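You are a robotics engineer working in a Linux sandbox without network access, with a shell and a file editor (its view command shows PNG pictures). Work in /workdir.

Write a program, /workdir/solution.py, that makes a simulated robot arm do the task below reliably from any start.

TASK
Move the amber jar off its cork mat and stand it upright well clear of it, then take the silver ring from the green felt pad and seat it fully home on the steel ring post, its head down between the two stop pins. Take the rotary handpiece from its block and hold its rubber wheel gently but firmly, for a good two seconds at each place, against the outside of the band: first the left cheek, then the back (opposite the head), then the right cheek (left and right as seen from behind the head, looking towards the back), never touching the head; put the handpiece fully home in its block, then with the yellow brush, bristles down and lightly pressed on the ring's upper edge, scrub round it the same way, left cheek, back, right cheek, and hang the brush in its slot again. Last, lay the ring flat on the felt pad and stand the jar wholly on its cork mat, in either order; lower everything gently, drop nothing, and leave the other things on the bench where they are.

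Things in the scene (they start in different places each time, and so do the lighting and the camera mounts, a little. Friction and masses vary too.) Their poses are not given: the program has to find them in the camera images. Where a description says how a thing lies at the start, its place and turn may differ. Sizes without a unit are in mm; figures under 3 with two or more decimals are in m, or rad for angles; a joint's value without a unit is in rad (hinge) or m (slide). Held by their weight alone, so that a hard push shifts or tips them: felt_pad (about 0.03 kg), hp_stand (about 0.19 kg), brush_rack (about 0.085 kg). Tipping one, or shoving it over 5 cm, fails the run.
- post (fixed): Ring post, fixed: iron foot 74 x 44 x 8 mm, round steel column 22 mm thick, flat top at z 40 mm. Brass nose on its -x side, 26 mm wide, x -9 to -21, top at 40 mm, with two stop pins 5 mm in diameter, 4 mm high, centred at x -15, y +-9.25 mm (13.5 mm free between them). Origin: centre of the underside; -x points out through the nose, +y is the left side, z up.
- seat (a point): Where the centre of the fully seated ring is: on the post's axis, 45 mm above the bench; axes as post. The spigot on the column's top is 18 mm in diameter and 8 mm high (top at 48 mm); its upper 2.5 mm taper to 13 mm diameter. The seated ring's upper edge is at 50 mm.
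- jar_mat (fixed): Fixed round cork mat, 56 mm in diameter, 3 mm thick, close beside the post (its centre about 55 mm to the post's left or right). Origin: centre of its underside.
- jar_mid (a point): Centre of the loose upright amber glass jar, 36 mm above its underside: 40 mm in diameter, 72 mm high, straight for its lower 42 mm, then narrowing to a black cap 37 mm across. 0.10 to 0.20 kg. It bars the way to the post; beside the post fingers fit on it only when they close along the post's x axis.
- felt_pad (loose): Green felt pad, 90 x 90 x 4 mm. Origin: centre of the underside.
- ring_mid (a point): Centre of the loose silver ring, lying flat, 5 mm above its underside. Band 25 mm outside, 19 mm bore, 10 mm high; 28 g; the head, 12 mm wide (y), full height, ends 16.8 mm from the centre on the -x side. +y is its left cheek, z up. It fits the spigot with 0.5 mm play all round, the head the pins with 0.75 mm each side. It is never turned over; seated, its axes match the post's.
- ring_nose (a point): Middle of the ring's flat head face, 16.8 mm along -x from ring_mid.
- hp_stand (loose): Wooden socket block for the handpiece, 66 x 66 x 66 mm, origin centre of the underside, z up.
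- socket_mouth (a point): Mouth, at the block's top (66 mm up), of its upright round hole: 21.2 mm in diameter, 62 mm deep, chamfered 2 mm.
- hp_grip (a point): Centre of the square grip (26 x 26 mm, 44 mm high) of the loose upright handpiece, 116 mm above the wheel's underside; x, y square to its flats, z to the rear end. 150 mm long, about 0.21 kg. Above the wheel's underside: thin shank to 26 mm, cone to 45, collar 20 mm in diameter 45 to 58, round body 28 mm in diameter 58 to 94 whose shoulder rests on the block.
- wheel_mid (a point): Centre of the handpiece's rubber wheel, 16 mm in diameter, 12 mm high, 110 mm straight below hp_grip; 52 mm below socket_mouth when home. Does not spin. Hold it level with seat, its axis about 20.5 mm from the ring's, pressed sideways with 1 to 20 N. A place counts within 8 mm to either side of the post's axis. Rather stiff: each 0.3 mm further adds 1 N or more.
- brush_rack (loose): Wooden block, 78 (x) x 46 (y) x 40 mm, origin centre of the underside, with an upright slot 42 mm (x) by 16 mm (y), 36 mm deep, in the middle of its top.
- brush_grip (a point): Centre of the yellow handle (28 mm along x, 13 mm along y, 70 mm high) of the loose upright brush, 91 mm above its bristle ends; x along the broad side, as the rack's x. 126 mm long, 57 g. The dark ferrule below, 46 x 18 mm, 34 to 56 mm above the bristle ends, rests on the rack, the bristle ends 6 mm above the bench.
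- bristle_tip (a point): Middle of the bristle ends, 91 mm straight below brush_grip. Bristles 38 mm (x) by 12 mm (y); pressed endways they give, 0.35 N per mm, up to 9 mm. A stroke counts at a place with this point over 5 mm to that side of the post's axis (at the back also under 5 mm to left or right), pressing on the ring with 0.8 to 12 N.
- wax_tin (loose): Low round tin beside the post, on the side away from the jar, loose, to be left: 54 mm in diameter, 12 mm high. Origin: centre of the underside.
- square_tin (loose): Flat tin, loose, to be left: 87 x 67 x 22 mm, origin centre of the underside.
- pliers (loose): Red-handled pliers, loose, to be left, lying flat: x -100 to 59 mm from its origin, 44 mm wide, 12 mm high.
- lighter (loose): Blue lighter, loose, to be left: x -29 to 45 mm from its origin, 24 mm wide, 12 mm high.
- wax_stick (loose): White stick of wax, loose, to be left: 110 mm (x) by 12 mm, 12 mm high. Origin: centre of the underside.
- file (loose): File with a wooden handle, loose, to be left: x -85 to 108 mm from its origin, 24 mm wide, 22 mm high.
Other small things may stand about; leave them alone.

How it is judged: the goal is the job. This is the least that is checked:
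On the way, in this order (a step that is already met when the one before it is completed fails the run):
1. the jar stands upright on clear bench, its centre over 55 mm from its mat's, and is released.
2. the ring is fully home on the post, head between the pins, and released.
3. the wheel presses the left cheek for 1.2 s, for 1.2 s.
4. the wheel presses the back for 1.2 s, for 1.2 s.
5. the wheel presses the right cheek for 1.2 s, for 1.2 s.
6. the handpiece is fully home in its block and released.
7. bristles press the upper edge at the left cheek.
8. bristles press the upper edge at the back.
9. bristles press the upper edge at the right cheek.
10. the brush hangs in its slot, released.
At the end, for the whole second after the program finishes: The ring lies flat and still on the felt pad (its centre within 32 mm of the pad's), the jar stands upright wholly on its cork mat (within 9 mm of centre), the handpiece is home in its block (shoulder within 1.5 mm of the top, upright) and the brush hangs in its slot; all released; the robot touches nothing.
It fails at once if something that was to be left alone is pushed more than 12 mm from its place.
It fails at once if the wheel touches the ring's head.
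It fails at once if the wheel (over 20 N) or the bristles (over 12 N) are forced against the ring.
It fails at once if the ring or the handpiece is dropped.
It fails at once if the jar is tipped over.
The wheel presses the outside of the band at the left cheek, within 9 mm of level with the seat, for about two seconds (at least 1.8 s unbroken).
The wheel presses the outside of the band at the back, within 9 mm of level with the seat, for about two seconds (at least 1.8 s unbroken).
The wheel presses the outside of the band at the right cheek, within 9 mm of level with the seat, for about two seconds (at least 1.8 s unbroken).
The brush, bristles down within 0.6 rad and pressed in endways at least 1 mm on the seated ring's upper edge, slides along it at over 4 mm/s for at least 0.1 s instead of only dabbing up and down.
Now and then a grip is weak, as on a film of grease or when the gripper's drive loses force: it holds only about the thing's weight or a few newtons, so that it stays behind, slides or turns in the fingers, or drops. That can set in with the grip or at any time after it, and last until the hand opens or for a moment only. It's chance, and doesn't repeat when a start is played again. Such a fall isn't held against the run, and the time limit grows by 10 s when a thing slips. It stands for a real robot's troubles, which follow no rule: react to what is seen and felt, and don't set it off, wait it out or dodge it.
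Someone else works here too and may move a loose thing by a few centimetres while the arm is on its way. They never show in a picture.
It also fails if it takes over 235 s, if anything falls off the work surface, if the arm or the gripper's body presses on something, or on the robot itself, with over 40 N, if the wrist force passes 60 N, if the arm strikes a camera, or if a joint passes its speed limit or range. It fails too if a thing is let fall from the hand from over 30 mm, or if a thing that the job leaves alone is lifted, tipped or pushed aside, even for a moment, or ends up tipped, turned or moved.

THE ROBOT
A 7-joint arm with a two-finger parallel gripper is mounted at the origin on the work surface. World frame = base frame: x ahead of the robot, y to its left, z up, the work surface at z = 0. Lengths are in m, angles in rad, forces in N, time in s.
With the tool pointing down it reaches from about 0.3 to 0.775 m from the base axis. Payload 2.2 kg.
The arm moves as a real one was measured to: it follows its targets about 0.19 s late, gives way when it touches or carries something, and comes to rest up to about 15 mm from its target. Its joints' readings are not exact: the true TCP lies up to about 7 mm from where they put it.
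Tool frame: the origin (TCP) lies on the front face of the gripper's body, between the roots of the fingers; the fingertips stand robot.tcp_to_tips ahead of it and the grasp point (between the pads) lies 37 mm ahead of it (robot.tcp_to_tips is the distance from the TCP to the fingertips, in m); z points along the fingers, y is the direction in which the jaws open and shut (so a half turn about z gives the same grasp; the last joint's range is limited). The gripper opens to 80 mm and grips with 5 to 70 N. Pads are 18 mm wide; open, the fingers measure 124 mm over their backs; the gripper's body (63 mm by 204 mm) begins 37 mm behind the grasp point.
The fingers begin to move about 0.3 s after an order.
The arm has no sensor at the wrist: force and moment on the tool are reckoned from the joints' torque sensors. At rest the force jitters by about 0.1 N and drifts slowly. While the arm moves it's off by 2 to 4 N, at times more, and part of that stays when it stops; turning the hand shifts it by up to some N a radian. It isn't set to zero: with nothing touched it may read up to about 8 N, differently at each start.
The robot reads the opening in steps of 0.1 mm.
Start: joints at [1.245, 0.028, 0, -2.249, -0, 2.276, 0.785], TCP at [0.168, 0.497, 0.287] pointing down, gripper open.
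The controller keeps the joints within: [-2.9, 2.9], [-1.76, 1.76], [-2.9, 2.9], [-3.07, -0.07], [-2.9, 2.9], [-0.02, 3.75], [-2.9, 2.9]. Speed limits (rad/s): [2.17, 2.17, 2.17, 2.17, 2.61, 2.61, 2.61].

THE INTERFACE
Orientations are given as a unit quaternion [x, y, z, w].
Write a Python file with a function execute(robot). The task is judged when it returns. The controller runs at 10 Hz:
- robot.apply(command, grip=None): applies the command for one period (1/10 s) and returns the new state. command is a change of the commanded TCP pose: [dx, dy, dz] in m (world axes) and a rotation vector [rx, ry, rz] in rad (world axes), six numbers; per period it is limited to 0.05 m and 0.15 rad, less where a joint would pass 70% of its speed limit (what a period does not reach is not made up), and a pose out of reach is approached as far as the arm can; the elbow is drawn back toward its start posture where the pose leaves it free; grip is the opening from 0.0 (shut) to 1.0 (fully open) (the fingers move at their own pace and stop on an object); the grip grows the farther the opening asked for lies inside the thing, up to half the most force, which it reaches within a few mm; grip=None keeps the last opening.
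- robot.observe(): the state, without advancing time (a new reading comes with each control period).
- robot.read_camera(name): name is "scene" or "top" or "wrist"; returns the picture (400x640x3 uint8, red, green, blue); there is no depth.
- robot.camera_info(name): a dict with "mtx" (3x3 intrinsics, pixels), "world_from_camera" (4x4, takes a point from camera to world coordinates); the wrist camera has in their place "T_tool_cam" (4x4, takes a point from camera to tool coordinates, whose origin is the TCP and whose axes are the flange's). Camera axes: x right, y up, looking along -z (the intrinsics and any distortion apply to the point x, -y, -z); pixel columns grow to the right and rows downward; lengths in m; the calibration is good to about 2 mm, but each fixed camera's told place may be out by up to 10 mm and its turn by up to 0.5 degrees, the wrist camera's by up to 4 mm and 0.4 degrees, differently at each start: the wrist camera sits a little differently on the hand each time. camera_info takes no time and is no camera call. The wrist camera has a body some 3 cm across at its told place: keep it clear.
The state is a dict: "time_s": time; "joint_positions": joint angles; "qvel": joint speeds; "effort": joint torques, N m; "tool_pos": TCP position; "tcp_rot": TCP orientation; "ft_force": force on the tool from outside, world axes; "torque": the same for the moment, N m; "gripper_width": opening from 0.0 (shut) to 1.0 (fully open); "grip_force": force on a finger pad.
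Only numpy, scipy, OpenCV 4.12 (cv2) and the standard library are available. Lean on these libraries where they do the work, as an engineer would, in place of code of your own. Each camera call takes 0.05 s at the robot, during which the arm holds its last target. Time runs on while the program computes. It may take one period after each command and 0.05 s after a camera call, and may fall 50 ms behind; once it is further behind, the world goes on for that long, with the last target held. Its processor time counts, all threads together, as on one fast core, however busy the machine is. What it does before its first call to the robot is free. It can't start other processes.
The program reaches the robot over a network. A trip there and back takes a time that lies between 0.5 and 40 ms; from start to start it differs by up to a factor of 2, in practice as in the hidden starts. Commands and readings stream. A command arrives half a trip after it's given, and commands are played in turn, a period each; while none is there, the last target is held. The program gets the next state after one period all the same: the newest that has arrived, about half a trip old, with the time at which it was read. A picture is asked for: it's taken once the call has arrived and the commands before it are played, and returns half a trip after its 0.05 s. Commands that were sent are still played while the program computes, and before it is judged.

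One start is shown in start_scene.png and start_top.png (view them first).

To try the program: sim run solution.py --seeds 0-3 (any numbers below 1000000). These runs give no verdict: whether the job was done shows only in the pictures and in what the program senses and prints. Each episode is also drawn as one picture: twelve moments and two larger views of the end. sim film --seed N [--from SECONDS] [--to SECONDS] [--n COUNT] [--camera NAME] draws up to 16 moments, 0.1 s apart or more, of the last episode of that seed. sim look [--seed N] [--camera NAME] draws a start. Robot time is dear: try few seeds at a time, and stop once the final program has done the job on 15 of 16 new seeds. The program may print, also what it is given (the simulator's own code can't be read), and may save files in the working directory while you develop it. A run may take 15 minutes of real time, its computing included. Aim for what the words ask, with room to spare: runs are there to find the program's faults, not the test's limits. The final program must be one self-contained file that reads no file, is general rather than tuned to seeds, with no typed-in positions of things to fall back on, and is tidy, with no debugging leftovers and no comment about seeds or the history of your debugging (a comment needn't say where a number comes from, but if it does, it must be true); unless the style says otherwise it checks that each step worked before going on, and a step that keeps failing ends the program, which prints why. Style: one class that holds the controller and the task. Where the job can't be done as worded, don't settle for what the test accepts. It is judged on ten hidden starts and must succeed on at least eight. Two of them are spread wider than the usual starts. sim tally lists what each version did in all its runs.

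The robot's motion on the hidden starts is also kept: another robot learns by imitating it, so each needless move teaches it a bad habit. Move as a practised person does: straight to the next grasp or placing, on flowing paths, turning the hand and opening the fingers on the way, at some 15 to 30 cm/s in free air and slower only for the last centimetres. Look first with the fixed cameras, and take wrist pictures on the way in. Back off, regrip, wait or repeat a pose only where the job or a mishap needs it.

View /workdir/start_scene.png

View /workdir/start_top.png

```bash
cd /workdir; ls -la; sim --help; sim run --help; sim film --help; sim look --help; nproc; python3 -c "import cv2,scipy,sys;print(cv2.__version__,scipy.__version__,sys.version)"; python3 -c "import matplotlib"
```

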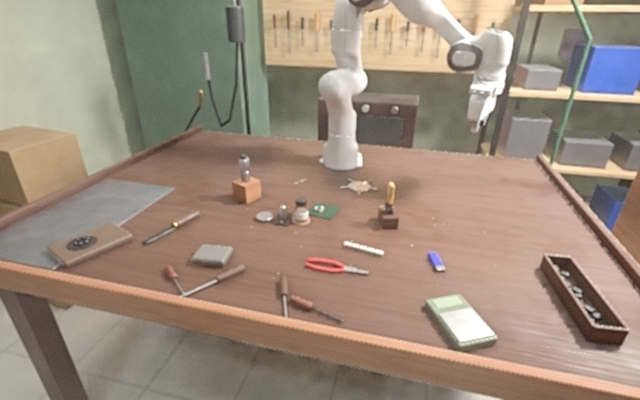

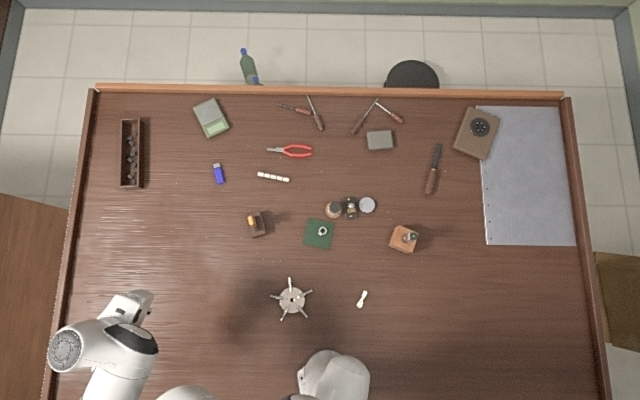

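```text
total 708
drwxr-xr-x  3 agent agent   4096 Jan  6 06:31 .
drwxr-xr-x 23 root  root    4096 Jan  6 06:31 ..
drwxr-xr-x  2 agent agent   4096 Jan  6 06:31 pics
-rw-r--r--  1 agent agent 354529 Jan  1  1970 start_scene.png
-rw-r--r--  1 agent agent 352891 Jan  1  1970 start_top.png
usage: sim [-h] {run,look,film,tally} ...

positional arguments:
  {run,look,film,tally}

options:
  -h, --help            show this help message and exit
usage: sim run [-h] [--seeds SEEDS] [--film] program

positional arguments:
  program

options:
  -h, --help     show this help message and exit
  --seeds SEEDS
  --film
usage: sim film [-h] [--seed SEED] [--from START] [--to STOP] [--n N]
                [--camera CAMERA]

options:
  -h, --help       show this help message and exit
  --seed SEED
  --from START
  --to STOP
  --n N
  --camera CAMERA
usage: sim look [-h] [--seed SEED] [--camera CAMERA]

options:
  -h, --help       show this help message and exit
  --seed SEED
  --camera CAMERA
4
4.12.0 1.16.1 3.13.15 (main, Aug  5 2026, 12:25:43) [GCC 15.3.0]
Traceback (most recent call last):
  File "<string>", line 1, in <module>
    import matplotlib
ModuleNotFoundError: No module named 'matplotlib'
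```

```bash
cd /workdir; mkdir -p dev data; cat > dev/probe0.py <<'E'
import numpy as np, cv2, pickle, os, time
def execute(robot):
    np.set_printoptions(precision=4,suppress=True)
    s=robot.observe()
    n=len([f for f in os.listdir('/workdir/data') if f.startswith('start')])
    d={'state':s}
    for c in ('scene','top','wrist'):
        d[c]=robot.read_camera(c); d[c+'_info']=robot.camera_info(c)
    print(s, robot.tcp_to_tips, [a for a in dir(robot) if not a.startswith('_')])
    for c in ('scene','top','wrist'): print(c,d[c+'_info'])
    name='/workdir/data/start_%d.pkl'%int(abs(d['top_info']['world_from_camera'][0][3])*1e7)
    print(name)
    pickle.dump(d,open(name,'wb'))
E
time sim run dev/probe0.py --seeds 0-1; ls pics data
```

```bash
cd /workdir; time sim look --seed 2 --camera top; sim look --seed 3; sim tally
```

```text
seed 0: ran (1.56 s)
  peaks (forces smoothed over 0.04 s; joint_speed as a share of its limit): {'wrist_N': 0.03, 'joint_speed': 0.0}
  printed:
    {'time_s': 0.0, 'joint_positions': array([ 1.2449,  0.0265,  0.0001, -2.2524, -0.    ,  2.2764,  0.7854]), 'qvel': array([-0.0008, -0.0001, -0.0006,  0.0008,  0.0008,  0.0015,  0.    ]), 'effort': array([  0.8098, -31.2817,   0.8906,  21.7877,   0.7215,   1.8854,
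            -0.0927]), 'tool_pos': array([0.1676, 0.4962, 0.2864]), 'tcp_rot': array([ 0.8124,  0.5831, -0.001 ,  0.0007]), 'ft_force': array([ 2.3017,  2.8865, -4.7368]), 'torque': array([ 0.3628, -0.597 , -0.1884]), 'grip_force': 0.0, 'gripper_width': 1.000695652173913} 0.0462 ['PlanningError', 'apply', 'camera_info', 'observe', 'read_camera', 'tcp_to_tips']
    scene {'mtx': array([[363.5793,   0.    , 322.2655],
           [  0.    , 363.5793, 199.1635],
           [  0.    ,   0.    ,   1.    ]]), 'world_from_camera': array([[-0.2374, -0.4522,  0.8597,  1.431 ],
           [ 0.9714, -0.12  ,  0.2051,  0.2639],
           [ 0.0104,  0.8838,  0.4677,  0.5792],
           [ 0.    ,  0.    ,  0.    ,  1.    ]])}
    top {'mtx': array([[364.1191,   0.    , 311.3115],
           [  0.    , 364.1191, 194.3373],
           [  0.    ,   0.    ,   1.    ]]), 'world_from_camera': array([[-0.0285,  0.9781, -0.2061,  0.3213],
           [-0.9996, -0.0284,  0.0034,  0.0392],
           [-0.0025,  0.2061,  0.9785,  1.2168],
           [ 0.    ,  0.    ,  0.    ,  1.    ]])}
    wrist {'mtx': array([[317.7093,   0.    , 321.0063],
           [  0.    , 317.7093, 200.5801],
           [  0.    ,   0.    ,   1.    ]]), 'T_tool_cam': array([[ 0.0005,  0.9507,  0.3102,  0.0669],
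           [ 1.    , -0.0002, -0.0011, -0.018 ],
           [-0.0009,  0.3102, -0.9507, -0.0473],
           [ 0.    ,  0.    ,  0.    ,  1.    ]])}
    /workdir/data/start_3212878.pkl
seed 1: ran (1.51 s)
  peaks (forces smoothed over 0.04 s; joint_speed as a share of its limit): {'wrist_N': 0.03, 'joint_speed': 0.0}
  printed:
    {'time_s': 0.0, 'joint_positions': array([ 1.2449,  0.0265,  0.0001, -2.2524,  0.    ,  2.2764,  0.7854]), 'qvel': array([-0.0007,  0.0002,  0.0009,  0.0014,  0.0009,  0.0009,  0.0003]), 'effort': array([  0.8077, -30.0202,   0.8878,  23.1456,   0.4083,   3.0899,
            -0.0963]), 'tool_pos': array([0.1676, 0.4962, 0.2864]), 'tcp_rot': array([ 0.8124,  0.5831, -0.001 ,  0.0007]), 'ft_force': array([ 0.0051, -3.8479, -1.251 ]), 'torque': array([-0.1873,  0.0569, -0.189 ]), 'grip_force': 0.0, 'gripper_width': 1.000695652173913} 0.0462 ['PlanningError', 'apply', 'camera_info', 'observe', 'read_camera', 'tcp_to_tips']
    scene {'mtx': array([[363.5793,   0.    , 322.2655],
           [  0.    , 363.5793, 199.1635],
           [  0.    ,   0.    ,   1.    ]]), 'world_from_camera': array([[-0.2079, -0.4361,  0.8755,  1.4355],
           [ 0.9781, -0.1018,  0.1816,  0.2436],
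           [ 0.0099,  0.8941,  0.4478,  0.537 ],
           [ 0.    ,  0.    ,  0.    ,  1.    ]])}
    top {'mtx': array([[364.1191,   0.    , 311.3115],
           [  0.    , 364.1191, 194.3373],
           [  0.    ,   0.    ,   1.    ]]), 'world_from_camera': array([[-0.04  ,  0.976 , -0.2143,  0.2988],
           [-0.9991, -0.0417, -0.0033,  0.0513],
           [-0.0122,  0.214 ,  0.9768,  1.2346],
           [ 0.    ,  0.    ,  0.    ,  1.    ]])}
    wrist {'mtx': array([[317.7093,   0.    , 321.0063],
           [  0.    , 317.7093, 200.5801],
           [  0.    ,   0.    ,   1.    ]]), 'T_tool_cam': array([[ 0.0005,  0.9507,  0.3102,  0.0669],
           [ 1.    , -0.0002, -0.0011, -0.018 ],
           [-0.0009,  0.3102, -0.9507, -0.0473],
           [ 0.    ,  0.    ,  0.    ,  1.    ]])}
    /workdir/data/start_2988347.pkl
2 run
data:
start_2988347.pkl
start_3212878.pkl

pics:

real	0m3.901s
user	0m0.030s
sys	0m0.004s
```

```text
picture: /workdir/pics/look_1.png
picture: /workdir/pics/look_2.png
version 1, dev/probe0.py: 2 runs, on seeds 0-1; peak wrist force 0 N, highest fall 0 mm, largest shift of a thing to be left alone 0 mm
The program as it stands hasn't run.

real	0m2.147s
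user	0m0.027s
sys	0m0.011s
```

```bash
cd /workdir; sed -i '/print(s, robot/d;/print(c,d/d' dev/probe0.py; sim run dev/probe0.py --seeds 0-15 > /tmp/o.txt; python3 - <<'E'
import re,os
t=open('/tmp/o.txt').read()
for s,n in re.findall(r'seed (\d+):.*?(/workdir/data/start_\d+.pkl)',t,re.S):
    os.rename(n,'/workdir/data/s%s.pkl'%s)
import pickle,cv2,numpy as np
ims=[];im2=[]
for s in range(16):
    d=pickle.load(open('data/s%d.pkl'%s,'rb'))
    ims.append(cv2.resize(d['top'][120:320,170:470,::-1],None,fx=1.6,fy=1.6,interpolation=cv2.INTER_CUBIC))
    im2.append(cv2.resize(d['scene'][110:310,170:470,::-1],None,fx=1.6,fy=1.6,interpolation=cv2.INTER_CUBIC))
for n,I in (('a',ims),('b',im2)):
    cv2.imwrite('/tmp/%s.png'%n,np.vstack([np.hstack(I[i*4:i*4+4]) for i in range(4)]))
d=pickle.load(open('data/s0.pkl','rb'))
cv2.imwrite('/tmp/c.png',d['wrist'][:,:,::-1])
E
```

View /tmp/a.png

View /tmp/b.png

View /tmp/c.png

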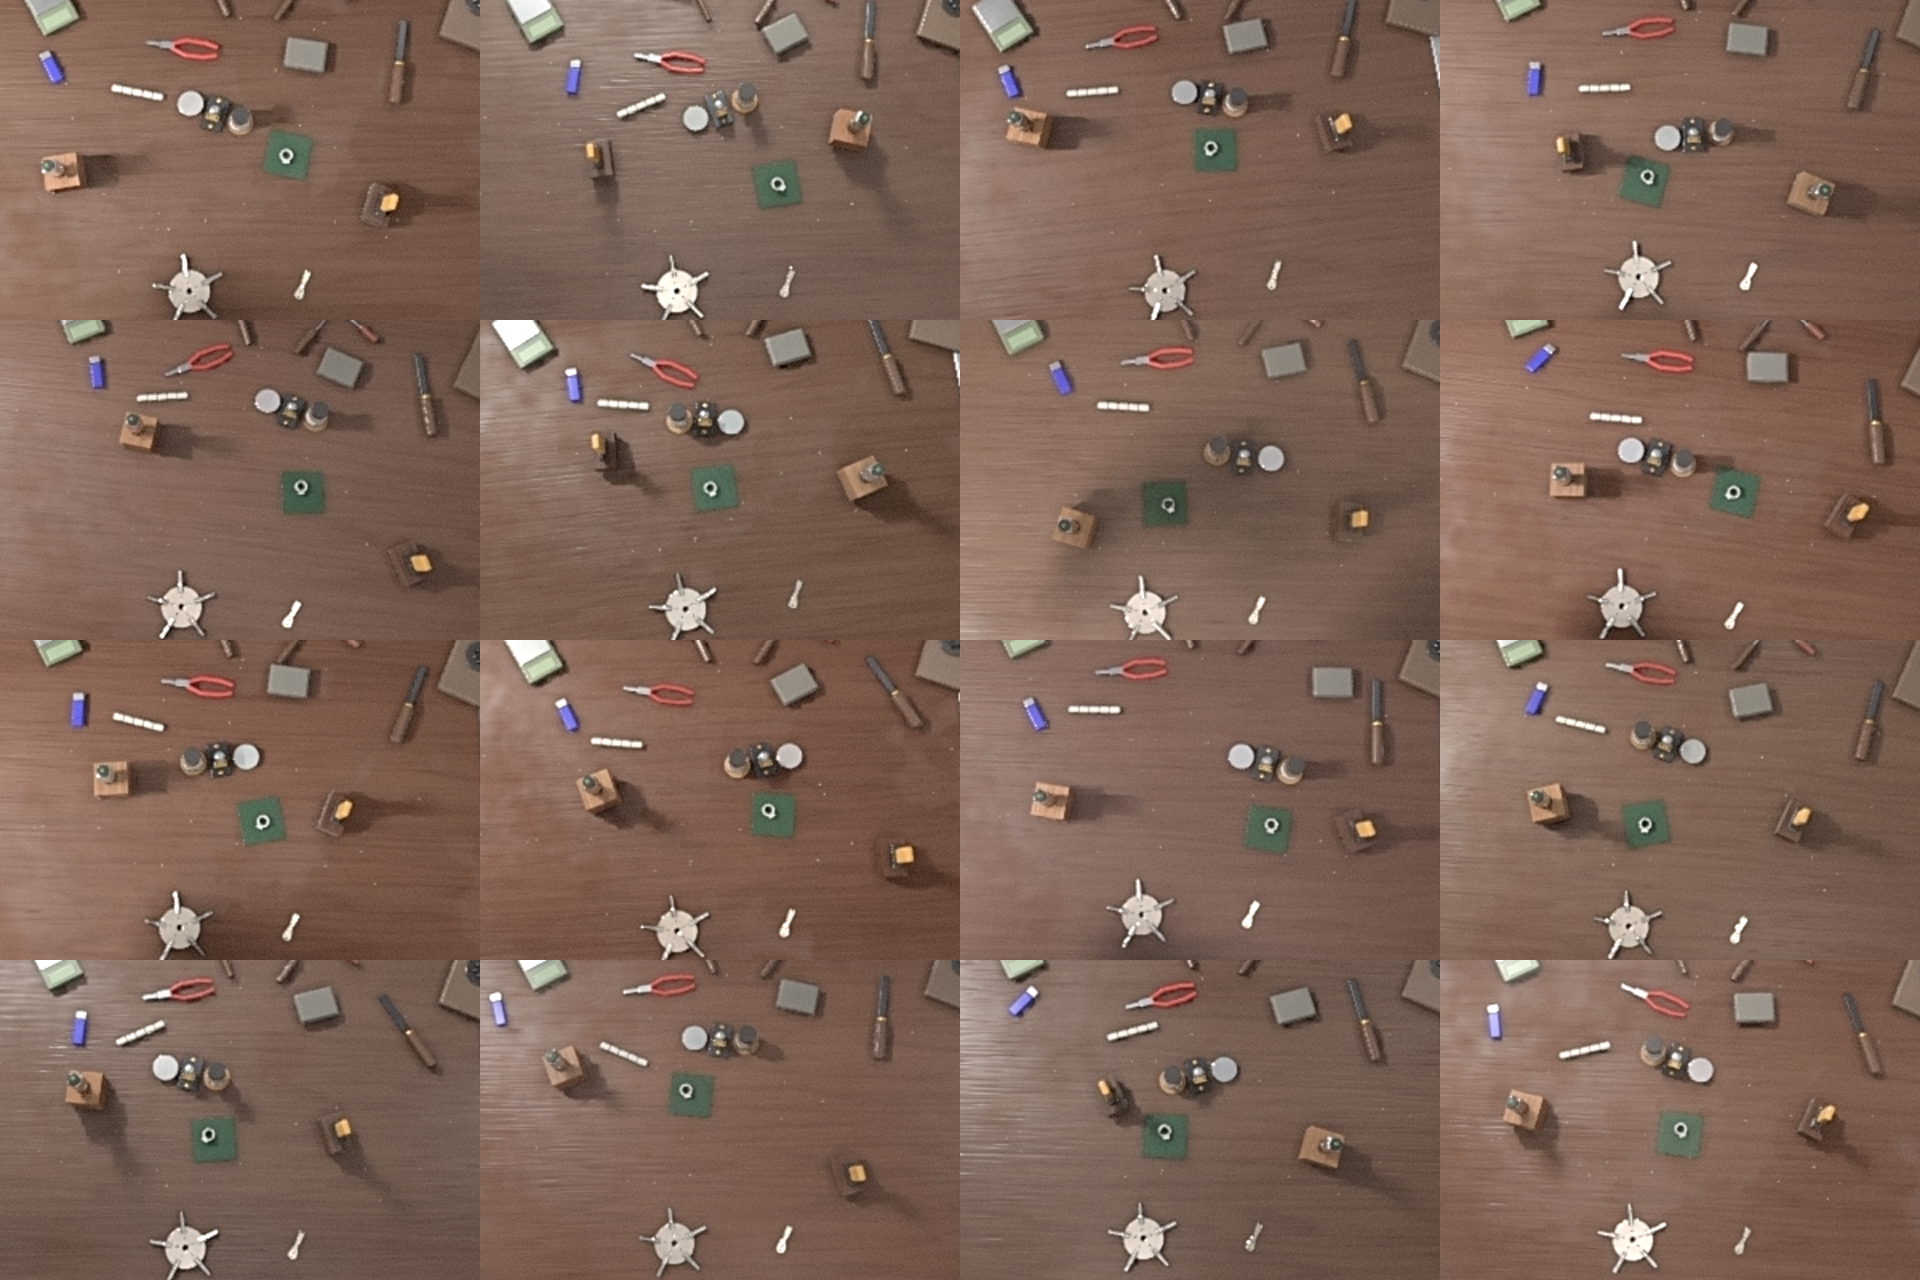

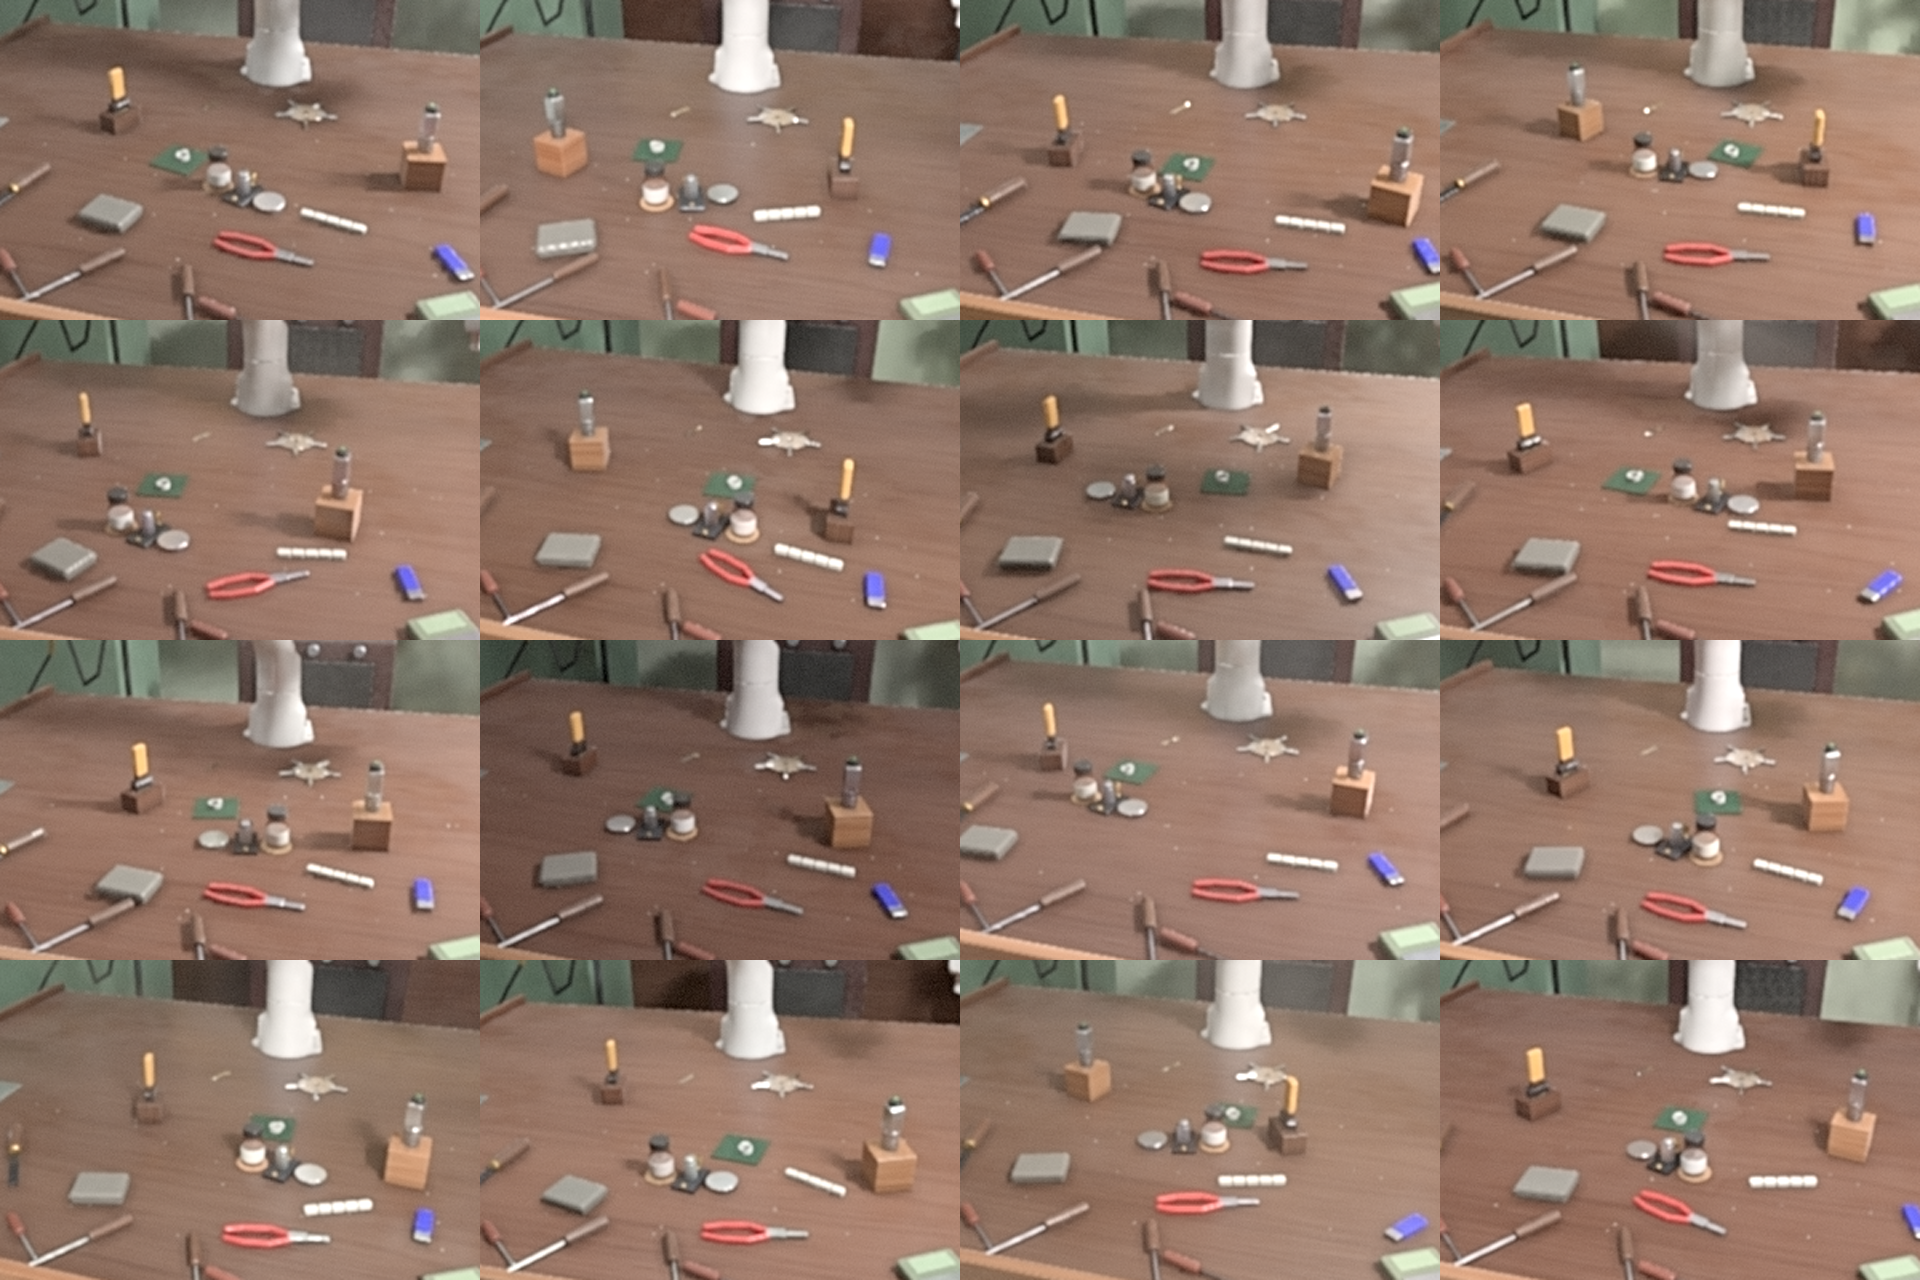

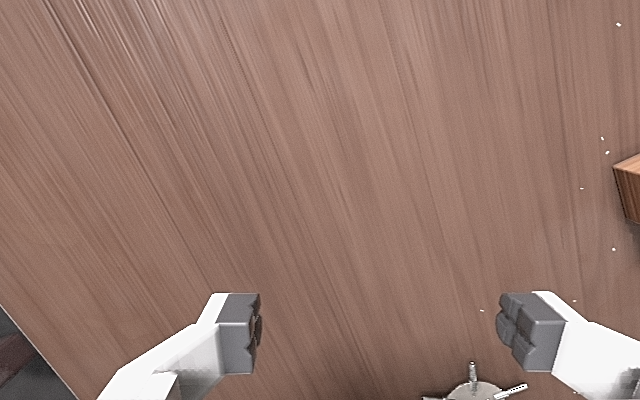

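```bash
cd /workdir; cat > dev/u.py <<'E'
import pickle,cv2,numpy as np
np.set_printoptions(precision=4,suppress=True,linewidth=160)
def load(n): return pickle.load(open('/workdir/data/%s.pkl'%n,'rb'))
def proj(K,T,P):
    c=(P-T[:3,3])@T[:3,:3]
    return np.stack([K[0,2]+K[0,0]*c[...,0]/-c[...,2],K[1,2]+K[1,1]*c[...,1]/c[...,2]],-1)
def rect(d,cam,z,res=0.001,x=(0.2,0.85),y=(-0.5,0.5)):
    X,Y=np.meshgrid(np.arange(x[1],x[0],-res),np.arange(y[1],y[0],-res),indexing='ij')
    uv=proj(d[cam+'_info']['mtx'],d[cam+'_info']['world_from_camera'],np.stack([X,Y,0*X+z],-1)).astype(np.float32)
    return cv2.remap(d[cam],uv[...,0],uv[...,1],cv2.INTER_CUBIC)
def mont(ims,cols,path):
    ims=list(ims)
    while len(ims)%cols: ims.append(0*ims[0])
    cv2.imwrite(path,np.vstack([np.hstack(ims[i:i+cols]) for i in range(0,len(ims),cols)])[:,:,::-1])
E
cd dev; python3 - <<'E'
from u import *
mont([rect(load('s%d'%s),'top',0.0) for s in (0,6,12,14)],2,'/tmp/a.png')
mont([cv2.resize(load('s%d'%s)['wrist'][260:,150:620],None,fx=2,fy=2,interpolation=cv2.INTER_CUBIC) for s in range(8)],2,'/tmp/b.png')
E
```

View /tmp/a.png

View /tmp/b.png

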